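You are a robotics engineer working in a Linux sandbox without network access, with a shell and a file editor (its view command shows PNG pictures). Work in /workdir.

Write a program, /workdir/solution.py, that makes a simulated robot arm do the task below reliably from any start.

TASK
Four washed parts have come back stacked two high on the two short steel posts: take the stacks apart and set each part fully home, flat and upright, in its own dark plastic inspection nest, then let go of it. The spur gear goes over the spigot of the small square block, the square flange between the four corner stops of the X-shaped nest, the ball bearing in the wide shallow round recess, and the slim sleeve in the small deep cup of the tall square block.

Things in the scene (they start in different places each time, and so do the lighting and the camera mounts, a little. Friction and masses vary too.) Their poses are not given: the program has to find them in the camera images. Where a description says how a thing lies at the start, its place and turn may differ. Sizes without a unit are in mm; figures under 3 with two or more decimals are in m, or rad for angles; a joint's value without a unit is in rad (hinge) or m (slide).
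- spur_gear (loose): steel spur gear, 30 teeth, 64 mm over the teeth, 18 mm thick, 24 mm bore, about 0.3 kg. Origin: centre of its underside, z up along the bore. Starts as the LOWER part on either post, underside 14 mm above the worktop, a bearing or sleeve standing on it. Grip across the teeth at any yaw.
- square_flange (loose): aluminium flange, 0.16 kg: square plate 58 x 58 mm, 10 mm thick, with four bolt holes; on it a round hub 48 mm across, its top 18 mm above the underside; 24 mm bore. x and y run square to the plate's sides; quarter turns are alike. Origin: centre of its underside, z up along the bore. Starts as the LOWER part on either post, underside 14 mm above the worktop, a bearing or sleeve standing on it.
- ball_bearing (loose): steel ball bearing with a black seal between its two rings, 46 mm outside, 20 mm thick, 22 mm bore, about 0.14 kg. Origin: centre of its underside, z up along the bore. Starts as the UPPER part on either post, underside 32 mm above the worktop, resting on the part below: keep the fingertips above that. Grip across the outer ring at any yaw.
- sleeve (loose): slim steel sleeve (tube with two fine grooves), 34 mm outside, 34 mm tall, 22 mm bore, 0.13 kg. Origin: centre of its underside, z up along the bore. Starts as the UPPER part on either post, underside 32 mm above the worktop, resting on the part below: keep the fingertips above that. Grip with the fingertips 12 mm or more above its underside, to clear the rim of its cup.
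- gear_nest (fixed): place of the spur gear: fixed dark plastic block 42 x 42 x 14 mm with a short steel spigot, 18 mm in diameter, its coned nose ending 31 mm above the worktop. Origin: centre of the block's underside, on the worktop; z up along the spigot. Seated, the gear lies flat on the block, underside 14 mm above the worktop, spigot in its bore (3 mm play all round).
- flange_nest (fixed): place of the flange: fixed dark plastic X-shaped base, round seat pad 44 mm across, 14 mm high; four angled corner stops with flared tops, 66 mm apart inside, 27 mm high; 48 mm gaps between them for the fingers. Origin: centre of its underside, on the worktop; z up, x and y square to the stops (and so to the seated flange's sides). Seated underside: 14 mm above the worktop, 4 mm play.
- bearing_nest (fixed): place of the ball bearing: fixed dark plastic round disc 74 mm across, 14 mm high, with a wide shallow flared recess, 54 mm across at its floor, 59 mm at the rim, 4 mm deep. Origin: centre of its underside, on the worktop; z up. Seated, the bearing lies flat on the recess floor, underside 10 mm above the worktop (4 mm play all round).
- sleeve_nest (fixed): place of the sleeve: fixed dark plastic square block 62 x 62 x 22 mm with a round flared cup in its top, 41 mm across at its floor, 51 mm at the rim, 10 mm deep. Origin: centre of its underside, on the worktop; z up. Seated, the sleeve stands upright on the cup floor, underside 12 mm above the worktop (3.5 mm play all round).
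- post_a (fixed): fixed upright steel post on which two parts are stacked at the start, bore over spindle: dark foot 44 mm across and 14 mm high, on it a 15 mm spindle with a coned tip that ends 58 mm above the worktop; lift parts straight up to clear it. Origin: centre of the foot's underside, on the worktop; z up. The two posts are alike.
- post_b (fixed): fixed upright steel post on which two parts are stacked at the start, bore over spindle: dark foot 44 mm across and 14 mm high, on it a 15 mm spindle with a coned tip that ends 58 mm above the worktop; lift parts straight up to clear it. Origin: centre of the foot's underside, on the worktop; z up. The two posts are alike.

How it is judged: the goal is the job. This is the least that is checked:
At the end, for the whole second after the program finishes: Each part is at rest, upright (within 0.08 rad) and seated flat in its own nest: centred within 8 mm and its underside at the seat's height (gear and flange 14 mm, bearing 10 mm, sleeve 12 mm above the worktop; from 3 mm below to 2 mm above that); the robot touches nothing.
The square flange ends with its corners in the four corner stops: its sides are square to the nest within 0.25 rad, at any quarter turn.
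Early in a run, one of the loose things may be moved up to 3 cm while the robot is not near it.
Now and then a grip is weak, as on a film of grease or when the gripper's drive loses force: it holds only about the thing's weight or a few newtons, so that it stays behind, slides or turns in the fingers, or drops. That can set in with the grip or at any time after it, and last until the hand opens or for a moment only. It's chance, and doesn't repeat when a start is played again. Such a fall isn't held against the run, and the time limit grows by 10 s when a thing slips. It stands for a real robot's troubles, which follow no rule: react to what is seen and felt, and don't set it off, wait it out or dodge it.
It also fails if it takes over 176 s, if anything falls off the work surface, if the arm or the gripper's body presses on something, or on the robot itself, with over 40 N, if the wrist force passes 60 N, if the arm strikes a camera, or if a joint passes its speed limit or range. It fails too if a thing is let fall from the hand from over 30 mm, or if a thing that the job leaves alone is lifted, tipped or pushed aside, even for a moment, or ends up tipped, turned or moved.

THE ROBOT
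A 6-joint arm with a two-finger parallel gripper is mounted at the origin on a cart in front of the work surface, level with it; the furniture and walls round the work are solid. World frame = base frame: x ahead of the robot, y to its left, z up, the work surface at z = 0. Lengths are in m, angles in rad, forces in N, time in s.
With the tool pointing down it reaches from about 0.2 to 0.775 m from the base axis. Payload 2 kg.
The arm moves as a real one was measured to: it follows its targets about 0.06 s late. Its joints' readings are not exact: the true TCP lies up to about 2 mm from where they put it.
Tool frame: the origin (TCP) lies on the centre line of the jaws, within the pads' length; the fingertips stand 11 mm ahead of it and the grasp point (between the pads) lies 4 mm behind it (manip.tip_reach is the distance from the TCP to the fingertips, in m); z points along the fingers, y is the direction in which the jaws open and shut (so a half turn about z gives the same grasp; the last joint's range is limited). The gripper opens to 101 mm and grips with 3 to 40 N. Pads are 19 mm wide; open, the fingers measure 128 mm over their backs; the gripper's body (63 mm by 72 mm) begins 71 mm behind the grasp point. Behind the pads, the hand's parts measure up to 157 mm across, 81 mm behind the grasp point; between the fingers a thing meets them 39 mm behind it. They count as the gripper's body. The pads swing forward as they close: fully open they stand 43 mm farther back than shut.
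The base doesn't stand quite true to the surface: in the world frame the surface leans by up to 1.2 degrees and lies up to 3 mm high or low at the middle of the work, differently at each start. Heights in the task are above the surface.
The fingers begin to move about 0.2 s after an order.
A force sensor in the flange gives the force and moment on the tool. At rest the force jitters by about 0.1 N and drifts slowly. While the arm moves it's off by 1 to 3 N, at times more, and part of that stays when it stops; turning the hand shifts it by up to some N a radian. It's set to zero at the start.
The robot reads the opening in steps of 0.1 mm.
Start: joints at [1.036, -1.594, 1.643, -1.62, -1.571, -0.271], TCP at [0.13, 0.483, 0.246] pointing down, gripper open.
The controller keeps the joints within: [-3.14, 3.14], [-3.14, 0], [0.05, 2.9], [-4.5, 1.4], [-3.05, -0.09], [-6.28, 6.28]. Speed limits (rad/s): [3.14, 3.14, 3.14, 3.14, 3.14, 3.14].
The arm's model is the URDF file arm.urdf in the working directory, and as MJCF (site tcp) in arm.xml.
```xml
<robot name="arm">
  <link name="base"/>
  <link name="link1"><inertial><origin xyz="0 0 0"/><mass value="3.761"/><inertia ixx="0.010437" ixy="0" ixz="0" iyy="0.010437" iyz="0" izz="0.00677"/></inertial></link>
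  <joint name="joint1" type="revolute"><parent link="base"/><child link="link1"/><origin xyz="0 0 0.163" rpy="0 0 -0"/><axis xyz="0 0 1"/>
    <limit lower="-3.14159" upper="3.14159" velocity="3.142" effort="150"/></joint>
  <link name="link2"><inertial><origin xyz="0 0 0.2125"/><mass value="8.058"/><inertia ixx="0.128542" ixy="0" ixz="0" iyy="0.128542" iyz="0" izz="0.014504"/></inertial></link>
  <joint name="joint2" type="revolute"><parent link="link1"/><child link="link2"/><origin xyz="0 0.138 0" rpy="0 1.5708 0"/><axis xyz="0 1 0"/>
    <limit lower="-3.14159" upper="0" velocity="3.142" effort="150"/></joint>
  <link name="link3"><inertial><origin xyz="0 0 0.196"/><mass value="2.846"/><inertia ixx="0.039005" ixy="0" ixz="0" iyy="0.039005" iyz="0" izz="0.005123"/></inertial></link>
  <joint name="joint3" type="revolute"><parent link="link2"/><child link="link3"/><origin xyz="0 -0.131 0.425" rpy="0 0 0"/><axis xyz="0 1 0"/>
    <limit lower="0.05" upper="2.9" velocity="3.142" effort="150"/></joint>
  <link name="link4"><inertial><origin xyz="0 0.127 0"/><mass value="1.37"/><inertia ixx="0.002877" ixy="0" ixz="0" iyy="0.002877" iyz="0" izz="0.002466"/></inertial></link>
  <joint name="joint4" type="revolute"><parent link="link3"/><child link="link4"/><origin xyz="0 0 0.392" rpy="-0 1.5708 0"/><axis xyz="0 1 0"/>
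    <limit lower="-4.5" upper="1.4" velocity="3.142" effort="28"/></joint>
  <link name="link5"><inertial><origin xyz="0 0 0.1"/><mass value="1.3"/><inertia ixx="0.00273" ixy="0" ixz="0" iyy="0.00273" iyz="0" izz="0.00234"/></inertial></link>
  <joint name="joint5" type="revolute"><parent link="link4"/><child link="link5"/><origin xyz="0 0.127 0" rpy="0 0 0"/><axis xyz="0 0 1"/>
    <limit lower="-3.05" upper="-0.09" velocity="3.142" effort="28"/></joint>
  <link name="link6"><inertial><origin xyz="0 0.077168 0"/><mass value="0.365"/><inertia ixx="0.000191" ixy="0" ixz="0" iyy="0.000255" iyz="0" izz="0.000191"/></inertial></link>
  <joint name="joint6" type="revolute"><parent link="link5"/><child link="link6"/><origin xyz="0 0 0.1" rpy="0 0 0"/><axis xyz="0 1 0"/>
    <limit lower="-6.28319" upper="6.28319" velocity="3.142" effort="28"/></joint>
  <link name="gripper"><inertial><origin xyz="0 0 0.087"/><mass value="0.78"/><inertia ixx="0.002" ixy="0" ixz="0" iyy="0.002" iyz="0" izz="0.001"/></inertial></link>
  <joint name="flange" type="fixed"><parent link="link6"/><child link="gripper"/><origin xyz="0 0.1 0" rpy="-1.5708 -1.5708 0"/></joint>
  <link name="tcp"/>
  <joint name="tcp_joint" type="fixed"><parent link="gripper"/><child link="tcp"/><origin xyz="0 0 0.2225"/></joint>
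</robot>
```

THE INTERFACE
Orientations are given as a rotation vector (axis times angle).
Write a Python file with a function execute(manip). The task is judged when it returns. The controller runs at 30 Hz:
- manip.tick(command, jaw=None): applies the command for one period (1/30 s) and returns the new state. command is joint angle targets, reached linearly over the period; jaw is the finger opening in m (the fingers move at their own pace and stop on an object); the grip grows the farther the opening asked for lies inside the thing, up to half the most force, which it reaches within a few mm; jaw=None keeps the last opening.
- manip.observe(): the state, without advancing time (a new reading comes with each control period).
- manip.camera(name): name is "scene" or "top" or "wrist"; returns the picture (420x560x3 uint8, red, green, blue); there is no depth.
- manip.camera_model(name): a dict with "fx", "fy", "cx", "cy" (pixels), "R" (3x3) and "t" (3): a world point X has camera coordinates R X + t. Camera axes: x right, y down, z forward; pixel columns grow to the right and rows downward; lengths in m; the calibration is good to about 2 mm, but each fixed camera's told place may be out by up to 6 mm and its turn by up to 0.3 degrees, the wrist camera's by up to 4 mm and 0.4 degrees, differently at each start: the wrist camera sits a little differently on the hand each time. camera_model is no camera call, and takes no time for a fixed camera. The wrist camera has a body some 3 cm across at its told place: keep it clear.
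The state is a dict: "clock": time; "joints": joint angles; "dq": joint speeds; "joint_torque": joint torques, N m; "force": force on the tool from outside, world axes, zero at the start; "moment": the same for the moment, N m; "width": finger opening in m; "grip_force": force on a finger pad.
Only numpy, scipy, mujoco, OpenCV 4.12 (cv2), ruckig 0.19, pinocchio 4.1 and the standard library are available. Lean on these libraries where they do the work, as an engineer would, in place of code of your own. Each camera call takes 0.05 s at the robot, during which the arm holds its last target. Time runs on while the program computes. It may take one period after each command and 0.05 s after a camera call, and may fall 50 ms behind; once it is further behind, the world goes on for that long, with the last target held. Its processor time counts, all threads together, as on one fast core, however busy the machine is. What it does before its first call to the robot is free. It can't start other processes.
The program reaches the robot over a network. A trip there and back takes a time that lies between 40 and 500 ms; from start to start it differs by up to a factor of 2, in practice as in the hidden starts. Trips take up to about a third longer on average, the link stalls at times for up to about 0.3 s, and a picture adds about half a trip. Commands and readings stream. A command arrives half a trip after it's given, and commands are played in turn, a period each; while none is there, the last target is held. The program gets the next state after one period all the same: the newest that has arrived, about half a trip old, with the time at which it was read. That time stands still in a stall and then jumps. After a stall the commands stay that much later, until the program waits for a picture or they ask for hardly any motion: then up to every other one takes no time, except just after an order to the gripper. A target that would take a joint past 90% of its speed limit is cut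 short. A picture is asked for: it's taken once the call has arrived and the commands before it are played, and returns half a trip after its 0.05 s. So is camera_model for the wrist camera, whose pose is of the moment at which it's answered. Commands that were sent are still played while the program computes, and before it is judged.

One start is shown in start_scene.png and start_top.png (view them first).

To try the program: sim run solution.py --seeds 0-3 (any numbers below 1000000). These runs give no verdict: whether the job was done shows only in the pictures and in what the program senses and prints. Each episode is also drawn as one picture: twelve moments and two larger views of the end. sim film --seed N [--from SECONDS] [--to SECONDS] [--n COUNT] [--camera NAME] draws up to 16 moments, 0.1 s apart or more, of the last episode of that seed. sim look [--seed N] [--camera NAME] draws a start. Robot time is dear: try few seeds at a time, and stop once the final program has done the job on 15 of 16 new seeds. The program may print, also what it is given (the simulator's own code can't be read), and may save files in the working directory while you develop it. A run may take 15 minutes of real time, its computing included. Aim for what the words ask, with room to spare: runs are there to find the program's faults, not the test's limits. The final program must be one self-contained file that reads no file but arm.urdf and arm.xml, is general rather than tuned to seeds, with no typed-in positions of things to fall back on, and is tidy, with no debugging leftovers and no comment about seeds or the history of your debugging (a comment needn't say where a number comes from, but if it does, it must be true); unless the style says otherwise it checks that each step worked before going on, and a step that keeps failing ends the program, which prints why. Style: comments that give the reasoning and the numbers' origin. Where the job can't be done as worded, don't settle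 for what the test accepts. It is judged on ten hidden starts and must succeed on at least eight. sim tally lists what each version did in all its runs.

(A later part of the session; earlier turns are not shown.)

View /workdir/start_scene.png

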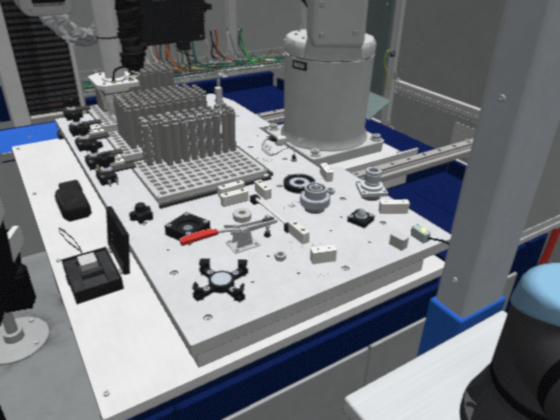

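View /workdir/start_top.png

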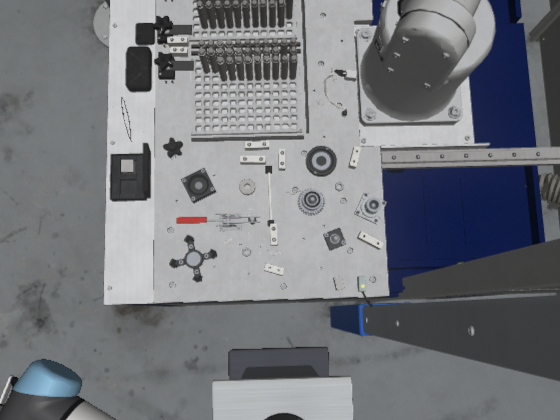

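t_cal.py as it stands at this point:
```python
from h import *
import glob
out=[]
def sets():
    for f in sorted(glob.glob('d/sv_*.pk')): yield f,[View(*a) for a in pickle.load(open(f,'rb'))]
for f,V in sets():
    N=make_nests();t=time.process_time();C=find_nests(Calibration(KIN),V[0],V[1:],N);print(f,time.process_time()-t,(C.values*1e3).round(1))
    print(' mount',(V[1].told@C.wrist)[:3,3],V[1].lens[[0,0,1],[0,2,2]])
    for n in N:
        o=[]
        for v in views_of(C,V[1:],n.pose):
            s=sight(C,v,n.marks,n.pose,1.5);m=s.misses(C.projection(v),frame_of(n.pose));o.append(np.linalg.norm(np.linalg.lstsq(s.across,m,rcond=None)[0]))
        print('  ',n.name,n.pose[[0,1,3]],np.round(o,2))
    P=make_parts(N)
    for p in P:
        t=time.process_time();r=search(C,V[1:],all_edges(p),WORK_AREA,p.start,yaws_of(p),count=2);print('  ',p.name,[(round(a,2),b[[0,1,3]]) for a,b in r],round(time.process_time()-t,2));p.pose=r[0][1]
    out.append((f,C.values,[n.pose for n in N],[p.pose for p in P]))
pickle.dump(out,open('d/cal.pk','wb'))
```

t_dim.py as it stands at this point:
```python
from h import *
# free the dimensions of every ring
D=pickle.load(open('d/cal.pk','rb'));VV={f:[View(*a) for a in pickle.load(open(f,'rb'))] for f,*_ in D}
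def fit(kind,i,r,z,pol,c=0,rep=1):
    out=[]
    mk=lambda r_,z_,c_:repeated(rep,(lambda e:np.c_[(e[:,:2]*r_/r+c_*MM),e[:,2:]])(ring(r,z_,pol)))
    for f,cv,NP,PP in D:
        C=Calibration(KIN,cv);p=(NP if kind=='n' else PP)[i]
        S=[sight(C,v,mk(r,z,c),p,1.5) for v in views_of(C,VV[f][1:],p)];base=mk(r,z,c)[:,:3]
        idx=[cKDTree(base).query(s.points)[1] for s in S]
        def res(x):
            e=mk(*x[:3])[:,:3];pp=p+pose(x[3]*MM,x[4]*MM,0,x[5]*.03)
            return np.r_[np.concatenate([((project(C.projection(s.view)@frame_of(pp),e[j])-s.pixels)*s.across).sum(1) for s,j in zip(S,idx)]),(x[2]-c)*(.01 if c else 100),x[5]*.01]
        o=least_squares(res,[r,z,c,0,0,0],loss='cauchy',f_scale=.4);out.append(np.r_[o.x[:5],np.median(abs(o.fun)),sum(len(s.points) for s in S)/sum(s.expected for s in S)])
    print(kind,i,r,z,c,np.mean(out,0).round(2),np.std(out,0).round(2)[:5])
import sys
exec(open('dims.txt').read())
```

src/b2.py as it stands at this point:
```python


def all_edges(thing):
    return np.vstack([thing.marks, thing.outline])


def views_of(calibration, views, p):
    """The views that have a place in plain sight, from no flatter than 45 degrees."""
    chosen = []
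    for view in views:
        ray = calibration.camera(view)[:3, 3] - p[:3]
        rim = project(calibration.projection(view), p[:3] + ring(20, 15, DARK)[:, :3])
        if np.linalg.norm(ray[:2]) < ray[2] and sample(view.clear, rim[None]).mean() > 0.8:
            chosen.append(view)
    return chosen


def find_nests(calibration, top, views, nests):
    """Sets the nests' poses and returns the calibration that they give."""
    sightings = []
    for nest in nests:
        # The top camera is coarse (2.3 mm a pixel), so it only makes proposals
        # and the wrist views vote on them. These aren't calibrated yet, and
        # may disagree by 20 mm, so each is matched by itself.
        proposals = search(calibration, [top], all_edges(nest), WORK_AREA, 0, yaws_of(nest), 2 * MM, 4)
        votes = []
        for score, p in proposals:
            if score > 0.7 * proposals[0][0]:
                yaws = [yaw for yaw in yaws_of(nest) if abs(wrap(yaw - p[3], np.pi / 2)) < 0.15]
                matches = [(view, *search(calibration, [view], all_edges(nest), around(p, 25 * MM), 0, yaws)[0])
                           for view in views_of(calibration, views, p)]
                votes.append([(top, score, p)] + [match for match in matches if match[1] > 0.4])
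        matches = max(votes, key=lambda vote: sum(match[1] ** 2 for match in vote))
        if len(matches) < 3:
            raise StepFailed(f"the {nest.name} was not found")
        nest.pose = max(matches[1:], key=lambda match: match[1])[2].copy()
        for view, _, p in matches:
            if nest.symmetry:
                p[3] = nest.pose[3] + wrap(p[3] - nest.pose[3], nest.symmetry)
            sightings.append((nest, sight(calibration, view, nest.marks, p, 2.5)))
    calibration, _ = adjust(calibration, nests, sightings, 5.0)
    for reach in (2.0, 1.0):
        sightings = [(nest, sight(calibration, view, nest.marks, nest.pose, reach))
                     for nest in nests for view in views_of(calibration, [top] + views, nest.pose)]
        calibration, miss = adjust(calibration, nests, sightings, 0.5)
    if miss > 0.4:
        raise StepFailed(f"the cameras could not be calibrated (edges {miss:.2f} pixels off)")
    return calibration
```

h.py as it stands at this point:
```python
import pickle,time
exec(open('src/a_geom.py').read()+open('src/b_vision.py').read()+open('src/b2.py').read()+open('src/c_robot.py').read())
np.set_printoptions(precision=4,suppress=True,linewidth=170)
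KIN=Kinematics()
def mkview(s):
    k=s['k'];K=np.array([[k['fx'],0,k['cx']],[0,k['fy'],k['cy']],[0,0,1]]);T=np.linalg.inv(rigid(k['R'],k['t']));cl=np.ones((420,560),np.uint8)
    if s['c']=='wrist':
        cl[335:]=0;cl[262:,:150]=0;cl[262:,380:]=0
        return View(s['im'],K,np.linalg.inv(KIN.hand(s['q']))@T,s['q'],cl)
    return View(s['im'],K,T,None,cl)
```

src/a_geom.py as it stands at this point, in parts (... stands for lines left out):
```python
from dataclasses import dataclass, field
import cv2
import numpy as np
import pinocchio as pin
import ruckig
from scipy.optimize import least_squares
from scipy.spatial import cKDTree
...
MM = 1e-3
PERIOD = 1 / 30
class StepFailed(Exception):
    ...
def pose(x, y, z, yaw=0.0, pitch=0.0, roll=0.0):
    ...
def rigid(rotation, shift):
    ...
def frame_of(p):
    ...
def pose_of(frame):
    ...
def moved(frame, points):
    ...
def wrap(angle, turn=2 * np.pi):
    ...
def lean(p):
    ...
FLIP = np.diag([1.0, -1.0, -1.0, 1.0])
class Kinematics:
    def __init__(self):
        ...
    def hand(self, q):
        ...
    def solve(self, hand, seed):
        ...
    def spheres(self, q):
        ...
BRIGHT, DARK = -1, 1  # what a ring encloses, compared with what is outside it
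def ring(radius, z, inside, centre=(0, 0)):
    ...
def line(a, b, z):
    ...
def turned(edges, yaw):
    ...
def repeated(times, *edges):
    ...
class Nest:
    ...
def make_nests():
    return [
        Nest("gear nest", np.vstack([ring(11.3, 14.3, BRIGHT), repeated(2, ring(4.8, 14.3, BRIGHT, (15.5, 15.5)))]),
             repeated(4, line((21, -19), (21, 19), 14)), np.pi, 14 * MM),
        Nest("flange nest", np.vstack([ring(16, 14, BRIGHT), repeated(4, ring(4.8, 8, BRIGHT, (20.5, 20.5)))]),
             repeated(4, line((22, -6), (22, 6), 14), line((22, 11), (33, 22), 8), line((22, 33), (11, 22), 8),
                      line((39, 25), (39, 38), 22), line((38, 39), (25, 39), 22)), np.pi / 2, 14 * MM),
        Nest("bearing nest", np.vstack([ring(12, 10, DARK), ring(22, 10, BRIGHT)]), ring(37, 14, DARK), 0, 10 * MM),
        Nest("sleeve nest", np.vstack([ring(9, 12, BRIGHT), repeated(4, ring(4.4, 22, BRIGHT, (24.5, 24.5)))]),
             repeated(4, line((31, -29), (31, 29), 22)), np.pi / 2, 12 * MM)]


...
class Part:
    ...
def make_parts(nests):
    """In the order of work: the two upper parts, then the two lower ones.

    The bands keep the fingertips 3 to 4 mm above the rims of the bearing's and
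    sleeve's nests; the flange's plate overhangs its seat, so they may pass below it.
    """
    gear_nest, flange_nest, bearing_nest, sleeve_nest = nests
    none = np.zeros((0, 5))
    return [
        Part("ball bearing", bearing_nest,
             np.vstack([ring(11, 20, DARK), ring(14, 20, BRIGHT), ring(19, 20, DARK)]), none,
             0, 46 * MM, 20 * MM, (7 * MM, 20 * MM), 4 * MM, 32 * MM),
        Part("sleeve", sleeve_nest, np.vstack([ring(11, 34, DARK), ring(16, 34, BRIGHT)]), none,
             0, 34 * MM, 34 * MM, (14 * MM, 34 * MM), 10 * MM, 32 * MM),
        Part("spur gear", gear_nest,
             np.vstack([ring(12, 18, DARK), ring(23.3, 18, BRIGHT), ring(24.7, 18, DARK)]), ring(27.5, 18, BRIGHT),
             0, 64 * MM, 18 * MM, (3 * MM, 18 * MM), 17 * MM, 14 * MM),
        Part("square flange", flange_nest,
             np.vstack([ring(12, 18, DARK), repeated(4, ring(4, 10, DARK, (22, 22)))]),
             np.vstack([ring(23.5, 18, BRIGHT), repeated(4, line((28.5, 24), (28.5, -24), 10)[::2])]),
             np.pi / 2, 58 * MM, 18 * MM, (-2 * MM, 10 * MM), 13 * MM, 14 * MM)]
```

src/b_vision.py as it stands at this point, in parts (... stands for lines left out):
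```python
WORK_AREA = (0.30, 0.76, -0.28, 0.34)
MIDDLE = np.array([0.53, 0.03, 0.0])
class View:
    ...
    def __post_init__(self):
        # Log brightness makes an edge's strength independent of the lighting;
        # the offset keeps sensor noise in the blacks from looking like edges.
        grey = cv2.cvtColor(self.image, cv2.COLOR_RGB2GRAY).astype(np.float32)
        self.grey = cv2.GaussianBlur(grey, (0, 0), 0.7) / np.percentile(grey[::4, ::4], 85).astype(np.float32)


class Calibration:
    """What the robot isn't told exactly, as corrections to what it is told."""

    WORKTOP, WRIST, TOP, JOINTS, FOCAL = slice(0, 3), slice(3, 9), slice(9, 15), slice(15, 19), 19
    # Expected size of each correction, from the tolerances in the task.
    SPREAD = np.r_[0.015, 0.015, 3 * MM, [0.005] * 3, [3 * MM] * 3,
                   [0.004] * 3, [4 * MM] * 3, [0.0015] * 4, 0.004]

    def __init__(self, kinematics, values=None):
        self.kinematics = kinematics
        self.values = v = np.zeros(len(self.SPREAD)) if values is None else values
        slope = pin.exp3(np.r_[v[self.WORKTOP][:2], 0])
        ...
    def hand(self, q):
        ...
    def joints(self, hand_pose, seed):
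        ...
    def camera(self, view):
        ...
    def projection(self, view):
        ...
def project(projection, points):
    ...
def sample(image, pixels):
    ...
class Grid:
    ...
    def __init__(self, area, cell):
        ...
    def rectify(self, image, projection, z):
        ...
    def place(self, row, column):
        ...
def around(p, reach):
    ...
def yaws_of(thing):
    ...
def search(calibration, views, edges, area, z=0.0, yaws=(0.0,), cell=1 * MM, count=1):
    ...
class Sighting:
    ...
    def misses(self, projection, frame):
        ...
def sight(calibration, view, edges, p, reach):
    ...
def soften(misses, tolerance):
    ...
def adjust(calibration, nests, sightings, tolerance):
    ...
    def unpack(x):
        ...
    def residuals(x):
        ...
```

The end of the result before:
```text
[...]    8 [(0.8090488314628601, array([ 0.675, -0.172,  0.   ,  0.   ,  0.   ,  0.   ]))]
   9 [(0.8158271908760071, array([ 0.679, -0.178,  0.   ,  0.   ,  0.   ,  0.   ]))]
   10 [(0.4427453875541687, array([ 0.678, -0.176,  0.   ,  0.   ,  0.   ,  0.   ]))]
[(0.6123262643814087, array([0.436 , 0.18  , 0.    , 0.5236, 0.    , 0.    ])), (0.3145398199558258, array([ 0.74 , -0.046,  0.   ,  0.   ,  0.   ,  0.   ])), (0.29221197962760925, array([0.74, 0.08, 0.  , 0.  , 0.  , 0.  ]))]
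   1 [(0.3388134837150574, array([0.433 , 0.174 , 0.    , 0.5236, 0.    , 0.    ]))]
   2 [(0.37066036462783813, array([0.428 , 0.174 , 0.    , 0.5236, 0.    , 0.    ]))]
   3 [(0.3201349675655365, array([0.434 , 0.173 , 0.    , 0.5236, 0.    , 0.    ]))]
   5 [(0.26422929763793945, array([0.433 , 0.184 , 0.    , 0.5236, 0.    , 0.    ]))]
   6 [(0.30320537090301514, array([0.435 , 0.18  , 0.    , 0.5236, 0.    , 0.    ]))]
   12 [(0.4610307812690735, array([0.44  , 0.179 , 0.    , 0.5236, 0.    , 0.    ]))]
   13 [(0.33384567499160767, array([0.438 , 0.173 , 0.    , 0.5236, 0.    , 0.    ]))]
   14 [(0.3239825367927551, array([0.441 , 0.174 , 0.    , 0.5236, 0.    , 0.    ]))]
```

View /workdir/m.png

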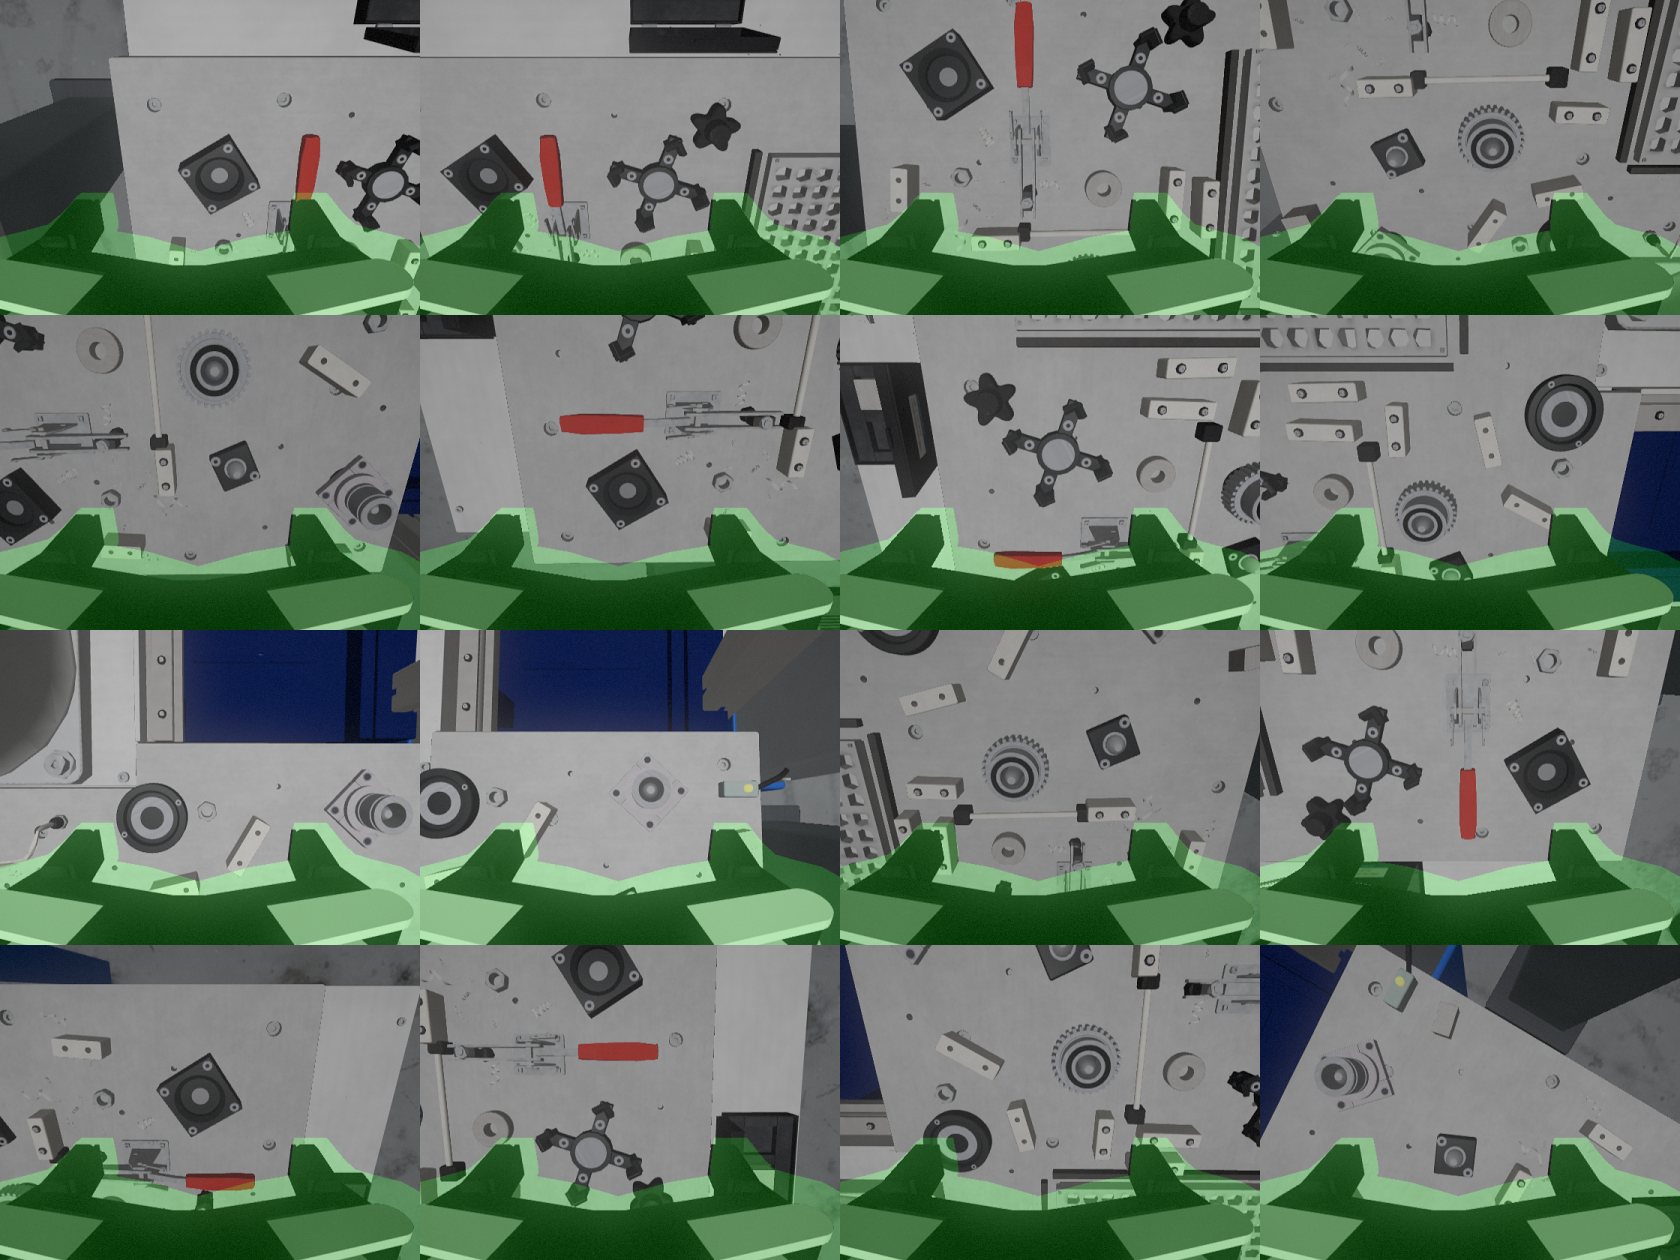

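```bash
cd /workdir; python3 - <<'E'
s=open('src/b2.py').read()
s=s.replace("around(p, 25 * MM), 0, yaws)[0])","around(p, 25 * MM), 0, yaws, 1.5 * MM)[0])").replace("match[1] > 0.4]","match[1] > 0.3]").replace("nest.marks, p, 2.5","nest.marks, p, 3.0")
open('src/b2.py','w').write(s)
E
export OMP_NUM_THREADS=1; python3 t_cal.py; python3 t_dim.py
cat > t_dist.py <<'E'
from h import *
for f,cv,NP,PP in pickle.load(open('d/cal.pk','rb')):
    V=[View(*a) for a in pickle.load(open(f,'rb'))];C=Calibration(KIN,cv);N=make_nests()
    S=[(i,sight(C,v,n.marks,NP[i],1.5)) for i,n in enumerate(N) for v in views_of(C,V[1:],NP[i])]
    for use in ([0,0,0,0],[1,0,0,0],[0,1,1,1],[1,1,1,1]):
        def res(x):
            c=Calibration(KIN,x[:20]*C.SPREAD);e=x[32:]*use;o=[]
            for i,s in S:
                d=x[20+3*i:23+3*i];u=project(c.projection(s.view)@frame_of(NP[i]+pose(d[0]*.01,d[1]*.01,0,d[2]*.1)),s.points)
                k=s.view.lens;n=(u-k[:2,2])/k[0,0];u=u+(u-k[:2,2])*e[0]*.1*(n**2).sum(1)[:,None]+e[1:3]*4+(u-k[:2,2])*[0,e[3]*.01]
                o.append(((u-s.pixels)*s.across).sum(1))
            return np.r_[soften(np.concatenate(o),.5),.5*x]
        r=least_squares(res,np.r_[cv/C.SPREAD,np.zeros(16)]);print(f,use,round(r.cost,1),r.x[32:]*[.1,4,4,.01],(r.x[:20]*C.SPREAD*1e3)[[2,6,7,8,15,16,17,18,19]].round(1))
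E
python3 t_dist.py
```

```text
d/sv_28725.pk 2.1140598269999997 [  8.  -10.9   0.9   0.4   4.4  -1.7   1.7  -0.8   0.9  -3.    3.2   4.3   4.6  -0.5   1.    0.7  -0.9   2.7  -0.8   0.6]
 mount [ 0.086  -0.007   0.1614] [372.4064 284.4762 210.999 ]
   gear nest [ 0.4286 -0.106   3.0637] [0.03 0.41 0.51]
   flange nest [ 0.5364 -0.0518  0.1389] [0.09 0.4  0.18 0.34 0.38]
   bearing nest [ 0.6815 -0.103   0.0028] [0.73 0.46 0.1 ]
   sleeve nest [ 0.5301  0.2045 -0.0503] [0.52 0.47 0.34 0.34 0.36 0.33 0.57 0.32]
   ball bearing [(0.82, array([ 0.57 , -0.176,  0.   ])), (0.19, array([0.406, 0.145, 0.   ]))] 0.12
   sleeve [(0.45, array([0.406, 0.146, 0.   ])), (0.22, array([ 0.693, -0.099,  0.   ]))] 0.1
   spur gear [(0.23, array([0.405, 0.146, 0.   ])), (0.08, array([ 0.669, -0.103,  0.   ]))] 0.12
   square flange [(0.15, array([ 0.669 , -0.099 ,  0.3927])), (0.14, array([0.681, 0.055, 0.   ]))] 0.82
d/sv_29672.pk 2.098673155 [14.6 -2.9 -0.5 11.2  4.2  3.1  3.7  2.   3.3 -2.   2.6  2.3  0.4 -1.   1.8  1.1 -0.2  2.7 -0.1 -4.4]
 mount [ 0.0825 -0.009   0.1603] [372.4064 284.4762 210.999 ]
   gear nest [ 0.4795 -0.0617  0.406 ] [0.2  0.07 0.2  0.55]
   flange nest [0.615  0.1654 0.4747] [0.27 0.24 0.33 0.25 0.08 0.44]
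   bearing nest [ 0.6737 -0.178  -0.0056] [0.32 0.2 ]
   sleeve nest [0.4351 0.1764 0.5589] [0.16 0.48 0.27 0.04 0.39 0.25 0.35]
   ball bearing [(0.85, array([ 0.576, -0.04 ,  0.   ])), (0.19, array([ 0.454, -0.189,  0.   ]))] 0.11
   sleeve [(0.34, array([ 0.455, -0.188,  0.   ])), (0.22, array([ 0.686, -0.159,  0.   ]))] 0.1
   spur gear [(0.13, array([ 0.575, -0.04 ,  0.   ])), (0.08, array([0.677, 0.047, 0.   ]))] 0.11
   square flange [(0.25, array([ 0.454 , -0.189 ,  0.7854])), (0.13, array([0.681, 0.056, 0.   ]))] 0.77
d/sv_29818.pk 2.0937648610000004 [-13.3  17.2   5.    1.5  -2.    1.3   1.9  -2.2  -0.    1.5  -1.7   1.1  -0.8  -2.    4.8   1.5  -0.    2.3  -2.4  -0.6]
 mount [ 0.0875 -0.0073  0.1618] [372.4064 284.4762 210.999 ]
   gear nest [0.5753 0.0024 0.2353] [0.12 0.31 0.13 0.08 0.16 0.25]
   flange nest [0.4091 0.1876 0.5778] [0.24 0.16 0.46 0.06 0.15 0.32]
   bearing nest [ 0.4316 -0.0953 -0.0084] [0.19 0.26 0.47]
   sleeve nest [ 0.5395 -0.1851  1.4563] [0.27 0.96 0.42 0.21]
   ball bearing [(0.87, array([ 0.643, -0.104,  0.   ])), (0.22, array([0.59 , 0.136, 0.   ]))] 0.11
   sleeve [(0.51, array([0.589, 0.137, 0.   ])), (0.21, array([ 0.419, -0.096,  0.   ]))] 0.1
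   spur gear [(0.1, array([ 0.643, -0.104,  0.   ])), (0.07, array([0.677, 0.051, 0.   ]))] 0.11
   square flange [(0.27, array([0.59  , 0.136 , 1.4399])), (0.13, array([0.681, 0.054, 0.   ]))] 0.79
d/sv_31249.pk 1.686696457 [10.   9.2  3.5 -4.2 -6.9 -3.   3.1 -0.1  3.8  1.9  3.   1.8  1.8 -3.   1.4  0.8 -1.9  3.1 -4.3  0.5]
 mount [ 0.0842 -0.0085  0.159 ] [372.4064 284.4762 210.999 ]
   gear nest [ 0.6826 -0.1045  0.1112] [0.18 0.45 0.32]
   flange nest [ 0.5787 -0.2059  1.0124] [0.37 0.43 0.22]
   bearing nest [0.4748 0.2273 0.0024] [0.47 0.51 0.12 0.2  0.67 0.29]
   sleeve nest [ 0.5425 -0.0635 -0.0598] [0.18 0.34 0.35 0.17 0.24]
   ball bearing [(0.84, array([0.604, 0.193, 0.   ])), (0.21, array([ 0.434, -0.103,  0.   ]))] 0.11
   sleeve [(0.31, array([ 0.432, -0.102,  0.   ])), (0.22, array([0.674, 0.007, 0.   ]))] 0.1
   spur gear [(0.2, array([ 0.433, -0.102,  0.   ])), (0.08, array([0.677, 0.05 , 0.   ]))] 0.11
   square flange [(0.13, array([ 0.741, -0.021,  0.   ])), (0.13, array([0.741, 0.008, 0.   ]))] 0.77
n 0 11.3 14.3 0 [11.54 14.35 -0.   -0.06  0.01  0.18  0.89] [0.05 0.21 0.   0.06 0.05]
n 0 4.8 14.3 15.5 [ 4.85 13.94 15.31 -0.06  0.02  0.26  0.87] [0.08 0.26 0.03 0.12 0.04]
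n 0 2 14.3 15.5 [ 1.91 14.7  15.45 -0.06  0.03  0.18  1.  ] [0.03 0.22 0.02 0.12 0.02]
n 1 16 14 0 [16.87 13.37 -0.    0.09 -0.05  0.19  1.  ] [0.25 0.57 0.   0.16 0.12]
n 1 4.8 8 20.5 [ 4.85  9.21 21.3   0.09 -0.05  0.21  0.7 ] [0.08 0.48 0.06 0.16 0.1 ]
n 1 2 8 20.5 [ 1.73  9.46 21.32  0.1  -0.05  0.23  0.65] [0.04 0.39 0.09 0.16 0.1 ]
n 2 12 10 0 [12.36  9.39  0.    0.02 -0.01  0.14  1.  ] [0.02 0.09 0.   0.19 0.03]
n 2 22 10 0 [63.4   9.34  0.    0.01  0.01  0.15  1.  ] [68.37  0.11  0.    0.18  0.03]
n 3 9 12 0 [ 8.96 11.87  0.   -0.03  0.01  0.19  0.96] [0.02 0.1  0.   0.06 0.02]
n 3 4.4 22 24.5 [ 4.45 21.81 24.84 -0.03 -0.03  0.22  0.95] [0.06 0.11 0.05 0.02 0.02]
n 3 2 22 24.5 [ 1.66 22.15 24.86 -0.03 -0.03  0.21  0.94] [0.01 0.13 0.03 0.02 0.04]
p 0 11 20 0 [11.02 18.65 -0.    0.12  0.12  0.23  0.9 ] [0.07 0.46 0.   0.37 0.28]
p 0 14 20 0 [51.25 18.9   0.    0.06  0.11  0.22  0.89] [61.97  0.52  0.    0.35  0.28]
p 0 19 20 0 [19.45 18.82  0.    0.08  0.12  0.26  0.9 ] [0.47 0.47 0.   0.39 0.3 ]
p 0 22 20 0 [53.42 17.87  0.   -0.09 -0.04  0.26  0.3 ] [52.42  0.35  0.    0.29  0.2 ]
p 1 11 34 0 [10.95 32.73  0.   -0.44 -0.28  0.22  0.84] [0.1  0.77 0.   0.43 0.15]
p 1 16 34 0 [16.27 32.   -0.   -0.29 -0.23  0.24  0.33] [0.28 1.26 0.   0.61 0.07]
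p 2 23.3 18 0 [23.43 16.68 -0.    0.13 -0.03  0.31  0.33] [0.28 1.51 0.   0.52 0.26]
p 2 24.7 18 0 [42.76 16.88  0.   -0.08  0.03  0.22  0.49] [29.39  1.11  0.    0.4   0.3 ]
p 2 27.5 18 0 [56.21 17.13 -0.    0.01  0.07  0.26  0.55] [32.85  0.97  0.    0.31  0.32]
d/sv_28725.pk [0, 0, 0, 0] 105.3 [0. 0. 0. 0.] [ 0.7  1.8 -1.   1.   1.  -1.3  2.6 -0.9  0.9]
d/sv_28725.pk [1, 0, 0, 0] 104.3 [-0.0088  0.      0.      0.    ] [ 0.5  1.3 -1.8  2.1  0.9 -1.1  2.7 -0.6 -0.7]
d/sv_28725.pk [0, 1, 1, 1] 105.1 [ 0.      0.1656  1.1825 -0.0024] [ 1.1  1.9  0.3  1.2  0.9 -1.6  2.5 -0.8  0.4]
d/sv_28725.pk [1, 1, 1, 1] 103.9 [-0.0106  1.1216  1.7247 -0.0022] [ 0.7  2.  -0.5  2.1  0.8 -1.4  2.4 -0.5 -0.2]
d/sv_29672.pk [0, 0, 0, 0] 112.9 [0. 0. 0. 0.] [-0.6  3.9  1.9  3.3  1.3 -0.4  2.6 -0.4 -4. ]
d/sv_29672.pk [1, 0, 0, 0] 112.8 [-0.0029  0.      0.      0.    ] [-0.6  3.9  2.1  3.3  1.4 -0.2  2.6 -0.3 -3.7]
d/sv_29672.pk [0, 1, 1, 1] 109.2 [ 0.      1.9434  7.6214 -0.0011] [-1.2  5.   6.5  2.5  1.5  0.1  2.9 -0.8 -0.9]
d/sv_29672.pk [1, 1, 1, 1] 109.2 [-0.0017  2.0424  7.6413 -0.0012] [-1.2  5.1  6.5  2.5  1.5  0.2  2.9 -0.7 -0.7]
d/sv_29818.pk [0, 0, 0, 0] 104.2 [0. 0. 0. 0.] [ 4.8  2.  -2.2  0.1  1.8 -0.2  2.1 -2.2 -0.7]
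d/sv_29818.pk [1, 0, 0, 0] 103.0 [0.0077 0.     0.     0.    ] [ 4.7  2.  -1.8 -0.6  1.6  0.2  1.9 -2.3 -0.4]
d/sv_29818.pk [0, 1, 1, 1] 103.8 [ 0.     -0.0445 -0.8943  0.0024] [ 4.4  2.  -3.3 -0.4  2.1  0.2  1.9 -1.8  0.5]
d/sv_29818.pk [1, 1, 1, 1] 102.4 [ 0.0087  0.4304 -1.2789  0.0031] [ 4.3  2.3 -3.1 -1.2  2.   0.7  1.8 -1.8  1.2]
d/sv_31249.pk [0, 0, 0, 0] 99.3 [0. 0. 0. 0.] [ 3.4  3.5 -0.4  4.   1.  -2.6  2.8 -4.4  0.9]
d/sv_31249.pk [1, 0, 0, 0] 99.3 [0.0015 0.     0.     0.    ] [ 3.5  3.6 -0.3  3.9  1.  -2.7  2.8 -4.4  1.1]
d/sv_31249.pk [0, 1, 1, 1] 98.3 [ 0.     -1.8248 -2.3378  0.0033] [ 2.6  2.7 -2.7  4.7  0.8 -2.7  3.1 -4.6  1.2]
d/sv_31249.pk [1, 1, 1, 1] 97.0 [ 0.0223 -4.7782 -3.5987  0.0025] [ 2.8  2.1 -1.9  3.6  1.  -2.9  3.1 -4.4  2.2]
Traceback (most recent call last):
  File "/workdir/t_dim.py", line 17, in <module>
    exec(open('dims.txt').read())
    ~~~~^^^^^^^^^^^^^^^^^^^^^^^^^
  File "<string>", line 2, in <module>
  File "/workdir/t_dim.py", line 14, in fit
    o=least_squares(res,[r,z,c,0,0,0],loss='cauchy',f_scale=.4);out.append(np.r_[o.x[:5],np.median(abs(o.fun)),sum(len(s.points) for s in S)/sum(s.expected for s in S)])
  File "/workdir/t_dim.py", line 13, in res
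    return np.r_[np.concatenate([((project(C.projection(s.view)@frame_of(pp),e[j])-s.pixels)*s.across).sum(1) for s,j in zip(S,idx)]),(x[2]-c)*(.01 if c else 100),x[5]*.01]
                 ~~~~~~~~~~~~~~^^^^^^^^^^^^^^^^^^^^^^^^^^^^^^^^^^^^^^^^^^^^^^^^^^^^^^^^^^^^^^^^^^^^^^^^^^^^^^^^^^^^^^^^^^^^^^^^^^^^^^
ValueError: need at least one array to concatenate
```

```bash
cd /workdir; python3 - <<'E'
s=open('src/a_geom.py').read()
for a,b in [("ring(11.3, 14.3, B","ring(11.5, 14.5, B"),("ring(4.8, 14.3, BRIGHT, (15.5, 15.5))","ring(4.8, 14.5, BRIGHT, (15.3, 15.3))"),("ring(16, 14, B","ring(16.7, 14, B"),("ring(4.8, 8, BRIGHT, (20.5, 20.5))","ring(4.8, 10, BRIGHT, (21.2, 21.2))"),("(33, 22), 8)","(33, 22), 10)"),("(11, 22), 8)","(11, 22), 10)"),("ring(12, 10, DARK), ring(22, 10","ring(12.3, 10, DARK), ring(22.4, 10"),("(24.5, 24.5)","(24.8, 24.8)"),("ring(16, 34","ring(16.2, 34")]:
    assert a in s,a; s=s.replace(a,b)
open('src/a_geom.py','w').write(s)
s=open('src/b_vision.py').read().replace("[0.0015] * 4, 0.004]","[0.002] * 4, 0.004]");open('src/b_vision.py','w').write(s)
s=open('t_dim.py').read().replace("[r,z,c,0,0,0],loss='cauchy',f_scale=.4","np.array([r,z,c,0,0,0.]),loss='soft_l1',f_scale=.3").replace("        idx=","        if not S: continue\n        idx=");open('t_dim.py','w').write(s)
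E
cat > dims.txt <<'E'
fit('n',0,11.5,14.5,-1);fit('n',0,4.8,14.5,-1,15.3,2);fit('n',1,16.7,14,-1);fit('n',1,4.8,10,-1,21.2,4);fit('n',2,12.3,10,1);fit('n',2,22.4,10,-1);fit('n',3,9,12,-1);fit('n',3,4.4,22,-1,24.8,4)
fit('p',0,11,20,1);fit('p',0,14,20,-1);fit('p',0,19,20,1);fit('p',1,11,34,1);fit('p',1,16.2,34,-1);fit('p',2,23.3,18,-1);fit('p',2,24.7,18,1);fit('p',2,27.5,18,-1);fit('p',3,4,10,1,22,4)
E
export OMP_NUM_THREADS=1; python3 t_cal.py | grep -v -e gear\ \\[ -e square; python3 t_dim.py
cat > src/b3.py <<'E'


# ----------------------------------------------------------------- clutter

def reddish(image):
    red, green, blue = cv2.split(cv2.blur(image, (3, 3)).astype(np.int16))
    return red > 1.4 * np.maximum(green, blue) + 10


def bare_worktop(calibration, view):
    """Mask of the pixels that show nothing but the worktop.

    Its colour changes slowly over a picture, so a smooth surface is fitted to it;
    whatever departs from that, or has an edge, may be an obstacle.
    """
    colour = np.log(cv2.GaussianBlur(view.image.astype(np.float32), (0, 0), 1.0) + 10)
    rows, columns = np.indices(view.clear.shape, np.float32)
    u, v = columns / columns.max() - 0.5, rows / rows.max() - 0.5
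    terms = np.stack([u ** i * v ** j for i in range(4) for j in range(4 - i)], -1)
    spots = MIDDLE + np.mgrid[-0.18:0.18:0.005, -0.26:0.26:0.005, 0:1].reshape(3, -1).T
    pixels = project(calibration.projection(view), spots)
    column, row = np.round(pixels[sample(cv2.erode(view.clear, None, borderValue=0), pixels[None])[0] > 0]).astype(int).T
    known, basis = colour[row, column], terms[row, column]
    error = known - np.median(known, axis=0)
    for limit in (0.15, 0.08, 0.05, 0.04, 0.04):
        close = np.abs(error).max(1) < limit
        weights = np.linalg.lstsq(basis[close], known[close], rcond=1e-3)[0]
        error = known - basis @ weights
    error = colour - (terms.reshape(-1, len(weights)) @ weights).reshape(colour.shape)
    shade = error.mean(2)
    tint = cv2.blur(error[..., 0] - error[..., 2], (3, 3))
    edge = cv2.magnitude(cv2.Sobel(shade, -1, 1, 0), cv2.Sobel(shade, -1, 0, 1))
    thing = ((np.abs(shade) > 0.07) | (np.abs(tint) > 0.04) | (edge > 0.12)).astype(np.uint8)
    # Steel is about as grey as the worktop: bridge the gaps between its edges.
    return cv2.morphologyEx(thing, cv2.MORPH_CLOSE, cv2.getStructuringElement(cv2.MORPH_ELLIPSE, (11, 11))) == 0


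def map_clutter(calibration, views):
    """Two point clouds by space carving: all obstacles, and the clamp's red handle.

    A point is free if any view sees bare worktop behind it. That overstates the
    obstacles, which is the safe side. The handle overhangs the worktop and can
    lie across a nest, so it is carved more tightly, by its colour.
    """
    grid = Grid(WORK_AREA, 2 * MM)
    masks = [(calibration.projection(view),
              np.dstack([view.clear, bare_worktop(calibration, view), ~reddish(view.image)]) * view.clear[..., None])
             for view in views]
    solid, handle = [], []
    for z in np.arange(6, 72, 2) * MM:  # nothing on the worktop is taller than a stack, 66 mm
        seen, bare, not_red = cv2.split(sum(grid.rectify(mask, projection, z) for projection, mask in masks))
        for cloud, filled in ((solid, (seen > 1) & (bare == 0)), (handle, (seen > 2) & (not_red == 0))):
            xy = grid.place(*np.nonzero(filled))
            cloud.append(np.c_[xy, np.full(len(xy), z)])
    return np.vstack(solid), np.vstack(handle)
E
sed -i "s#open('src/b2.py').read()#open('src/b2.py').read()+open('src/b3.py').read()#" h.py
cat > t_hull.py <<'E'
from h import *
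I=[]
for f,cv,NP,PP in pickle.load(open('d/cal.pk','rb')):
    V=[View(*a) for a in pickle.load(open(f,'rb'))];C=Calibration(KIN,cv);t=time.process_time()
    S,H=map_clutter(C,V[1:]);print(time.process_time()-t,len(S),H.min(0),H.max(0))
    for y in (.18,.2,.22,.236):h=H[abs(H[:,1]-y)<.0011];print('  ',h.min(0) if len(h) else 0,h.max(0) if len(h) else 0)
    g=Grid(WORK_AREA,.002);hm=np.zeros(g.size);ij=np.round((S[:,:2]-g.corner)/g.cell).astype(int);np.maximum.at(hm,tuple(ij.T),S[:,2])
    a=cv2.applyColorMap((hm[::-1,::-1]/.07*255).astype(np.uint8),cv2.COLORMAP_JET);row=[cv2.resize(a,(560,420),interpolation=0)]
    for k in (3,8):
        i=V[k].image[...,::-1].copy();i[...,0][~bare_worktop(C,V[k])]=255;row.append(i)
    I.append(np.hstack(row))
cv2.imwrite('m.png',np.vstack(I))
E
python3 t_hull.py
```

View /workdir/m.png

```text
d/sv_28725.pk 1.590421293 [ 9.6 -8.2  0.8 -2.3  2.4 -2.4  2.4 -1.5 -0.2 -2.2  3.4  3.9  3.9  0.  -2.3  1.6 -0.2  0.5  0.4 -1.9]
 mount [ 0.087  -0.0077  0.1621] [372.4064 284.4762 210.999 ]
   gear nest [ 0.429  -0.1059  3.0643] [0.1  0.05 0.2 ]
   flange nest [ 0.5369 -0.0514  0.143 ] [0.09 0.14 0.06 0.11 0.09]
   bearing nest [ 0.6828 -0.1029  0.0027] [0.12 0.08 0.07]
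   sleeve nest [ 0.5305  0.2051 -0.0501] [0.1  0.09 0.19 0.1  0.11 0.14 0.25 0.04]
   ball bearing [(0.88, array([ 0.57 , -0.175,  0.   ])), (0.19, array([0.406, 0.146, 0.   ]))] 0.1
   sleeve [(0.42, array([0.406, 0.146, 0.   ])), (0.23, array([ 0.694, -0.098,  0.   ]))] 0.1
d/sv_29672.pk 1.955226954 [15.1 -0.5 -2.2  6.1  4.1  2.2  3.8  0.2  1.7 -1.4  1.3  2.3  1.9 -0.8  1.   2.3  0.3 -0.6  1.2  0.6]
 mount [ 0.0847 -0.0091  0.161 ] [372.4064 284.4762 210.999 ]
   gear nest [ 0.4805 -0.0616  0.4094] [0.05 0.1  0.14 0.4 ]
   flange nest [0.6163 0.166  0.4663] [0.04 0.07 0.09 0.07 0.1  0.07]
   bearing nest [ 0.6751 -0.1779 -0.014 ] [0.07 0.07]
   sleeve nest [0.4358 0.177  0.5596] [0.05 0.13 0.11 0.03 0.09 0.15 0.14]
   ball bearing [(0.86, array([ 0.577, -0.039,  0.   ])), (0.21, array([ 0.455, -0.189,  0.   ]))] 0.11
   sleeve [(0.34, array([ 0.456, -0.188,  0.   ])), (0.22, array([ 0.687, -0.159,  0.   ]))] 0.1
d/sv_29818.pk 1.942405742 [-10.1  10.6   2.9   2.   -0.7   0.4   1.5  -2.7   1.1   2.1  -2.5  -0.2  -1.2  -1.4   2.4   1.8   0.1   1.    1.1  -1.6]
 mount [ 0.0876 -0.0069  0.1605] [372.4064 284.4762 210.999 ]
   gear nest [0.5762 0.0039 0.2349] [0.14 0.14 0.06 0.03 0.06 0.13]
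   flange nest [0.4092 0.1893 0.5815] [0.05 0.11 0.04 0.07 0.13 0.11]
   bearing nest [ 0.432  -0.0943 -0.0178] [0.06 0.07 0.13]
   sleeve nest [ 0.5407 -0.1844  1.4579] [0.09 0.24 0.1  0.07]
   ball bearing [(0.87, array([ 0.644, -0.102,  0.   ])), (0.22, array([0.591, 0.137, 0.   ]))] 0.11
   sleeve [(0.49, array([0.59 , 0.138, 0.   ])), (0.2, array([ 0.42 , -0.095,  0.   ]))] 0.1
d/sv_31249.pk 1.6182498730000017 [12.8  1.8  3.3 -0.5 -3.9 -2.7  2.3  0.9  3.1  3.2  2.5  0.8  1.2 -2.1 -2.2  0.1 -1.3  0.4 -1.1 -0.8]
 mount [ 0.0835 -0.0076  0.1601] [372.4064 284.4762 210.999 ]
   gear nest [ 0.6843 -0.1035  0.1208] [0.16 0.15 0.08]
   flange nest [ 0.5801 -0.2052  1.0121] [0.21 0.09 0.07]
   bearing nest [0.4755 0.229  0.0024] [0.06 0.1  0.07 0.09 0.13 0.05]
   sleeve nest [ 0.5438 -0.0625 -0.0592] [0.01 0.08 0.09 0.06 0.05]
   ball bearing [(0.87, array([0.606, 0.194, 0.   ])), (0.22, array([ 0.435, -0.102,  0.   ]))] 0.1
   sleeve [(0.46, array([ 0.434, -0.101,  0.   ])), (0.21, array([0.676, 0.009, 0.   ]))] 0.1
n 0 11.5 14.5 0 [11.54 14.52 -0.   -0.03 -0.02  0.13  0.89] [0.04 0.17 0.   0.04 0.03]
n 0 4.8 14.5 15.3 [ 4.88 14.07 15.34 -0.02 -0.02  0.2   0.88] [0.09 0.15 0.03 0.1  0.02]
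n 1 16.7 14 0 [16.55 13.93  0.    0.01 -0.01  0.12  1.  ] [0.03 0.13 0.   0.01 0.02]
n 1 4.8 10 21.2 [ 5.02 10.05 21.48  0.02 -0.01  0.14  1.  ] [0.07 0.17 0.01 0.02 0.02]
n 2 12.3 10 0 [12.37  9.99  0.   -0.01 -0.    0.1   1.  ] [0.01 0.06 0.   0.03 0.01]
n 2 22.4 10 0 [22.49  9.91 -0.   -0.    0.    0.09  1.  ] [0.05 0.14 0.   0.03 0.01]
n 3 9 12 0 [ 9.   12.02  0.   -0.01  0.01  0.09  0.96] [0.01 0.08 0.   0.03 0.01]
n 3 4.4 22 24.8 [ 4.49 21.95 24.94 -0.02 -0.01  0.13  0.95] [0.06 0.04 0.04 0.01 0.01]
p 0 11 20 0 [11.06 18.95  0.   -0.05 -0.29  0.14  0.98] [0.06 0.13 0.   0.32 0.21]
p 0 14 20 0 [44.08 19.19 -0.   -0.08 -0.27  0.14  0.97] [49.69  0.15  0.    0.35  0.18]
p 0 19 20 0 [19.1  19.1  -0.   -0.08 -0.27  0.14  0.99] [0.03 0.15 0.   0.34 0.19]
p 1 11 34 0 [11.2  32.66  0.   -0.6  -0.18  0.13  0.93] [0.38 0.6  0.   0.48 0.23]
p 1 16.2 34 0 [16.93 31.76  0.   -0.58 -0.27  0.22  0.42] [0.56 0.69 0.   0.47 0.24]
p 2 23.3 18 0 [23.33 17.11  0.    0.09 -0.14  0.28  0.36] [0.25 1.11 0.   0.26 0.1 ]
p 2 24.7 18 0 [25.49 17.3  -0.   -0.12 -0.15  0.19  0.48] [0.77 0.51 0.   0.34 0.11]
p 2 27.5 18 0 [29.11 17.62  0.   -0.11 -0.19  0.26  0.55] [0.48 0.3  0.   0.32 0.09]
p 3 4 10 22 [ 3.63  9.97 22.48 -0.05 -0.02  0.33  0.34] [0.31 0.63 0.58 0.44 0.27]
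1.087792477 473828 [0.508 0.164 0.034] [0.522 0.232 0.07 ]
   [0.508 0.18  0.036] [0.522 0.18  0.07 ]
   [0.508 0.2   0.034] [0.522 0.2   0.068]
   [0.508 0.22  0.034] [0.522 0.22  0.068]
   0 0
1.0343903859999999 538730 [0.508 0.164 0.036] [0.522 0.232 0.07 ]
   [0.508 0.18  0.038] [0.522 0.18  0.07 ]
   [0.508 0.2   0.038] [0.522 0.2   0.068]
   [0.508 0.22  0.036] [0.522 0.22  0.068]
   0 0
1.0177568630000002 470274 [0.508 0.164 0.036] [0.522 0.232 0.07 ]
   [0.508 0.18  0.038] [0.52 0.18 0.07]
   [0.508 0.2   0.038] [0.522 0.2   0.07 ]
   [0.508 0.22  0.036] [0.52  0.22  0.066]
   0 0
1.0123878389999996 515563 [0.508 0.162 0.034] [0.522 0.23  0.07 ]
   [0.51  0.18  0.036] [0.522 0.18  0.07 ]
   [0.508 0.2   0.034] [0.522 0.2   0.068]
   [0.508 0.22  0.034] [0.522 0.22  0.068]
   0 0
```

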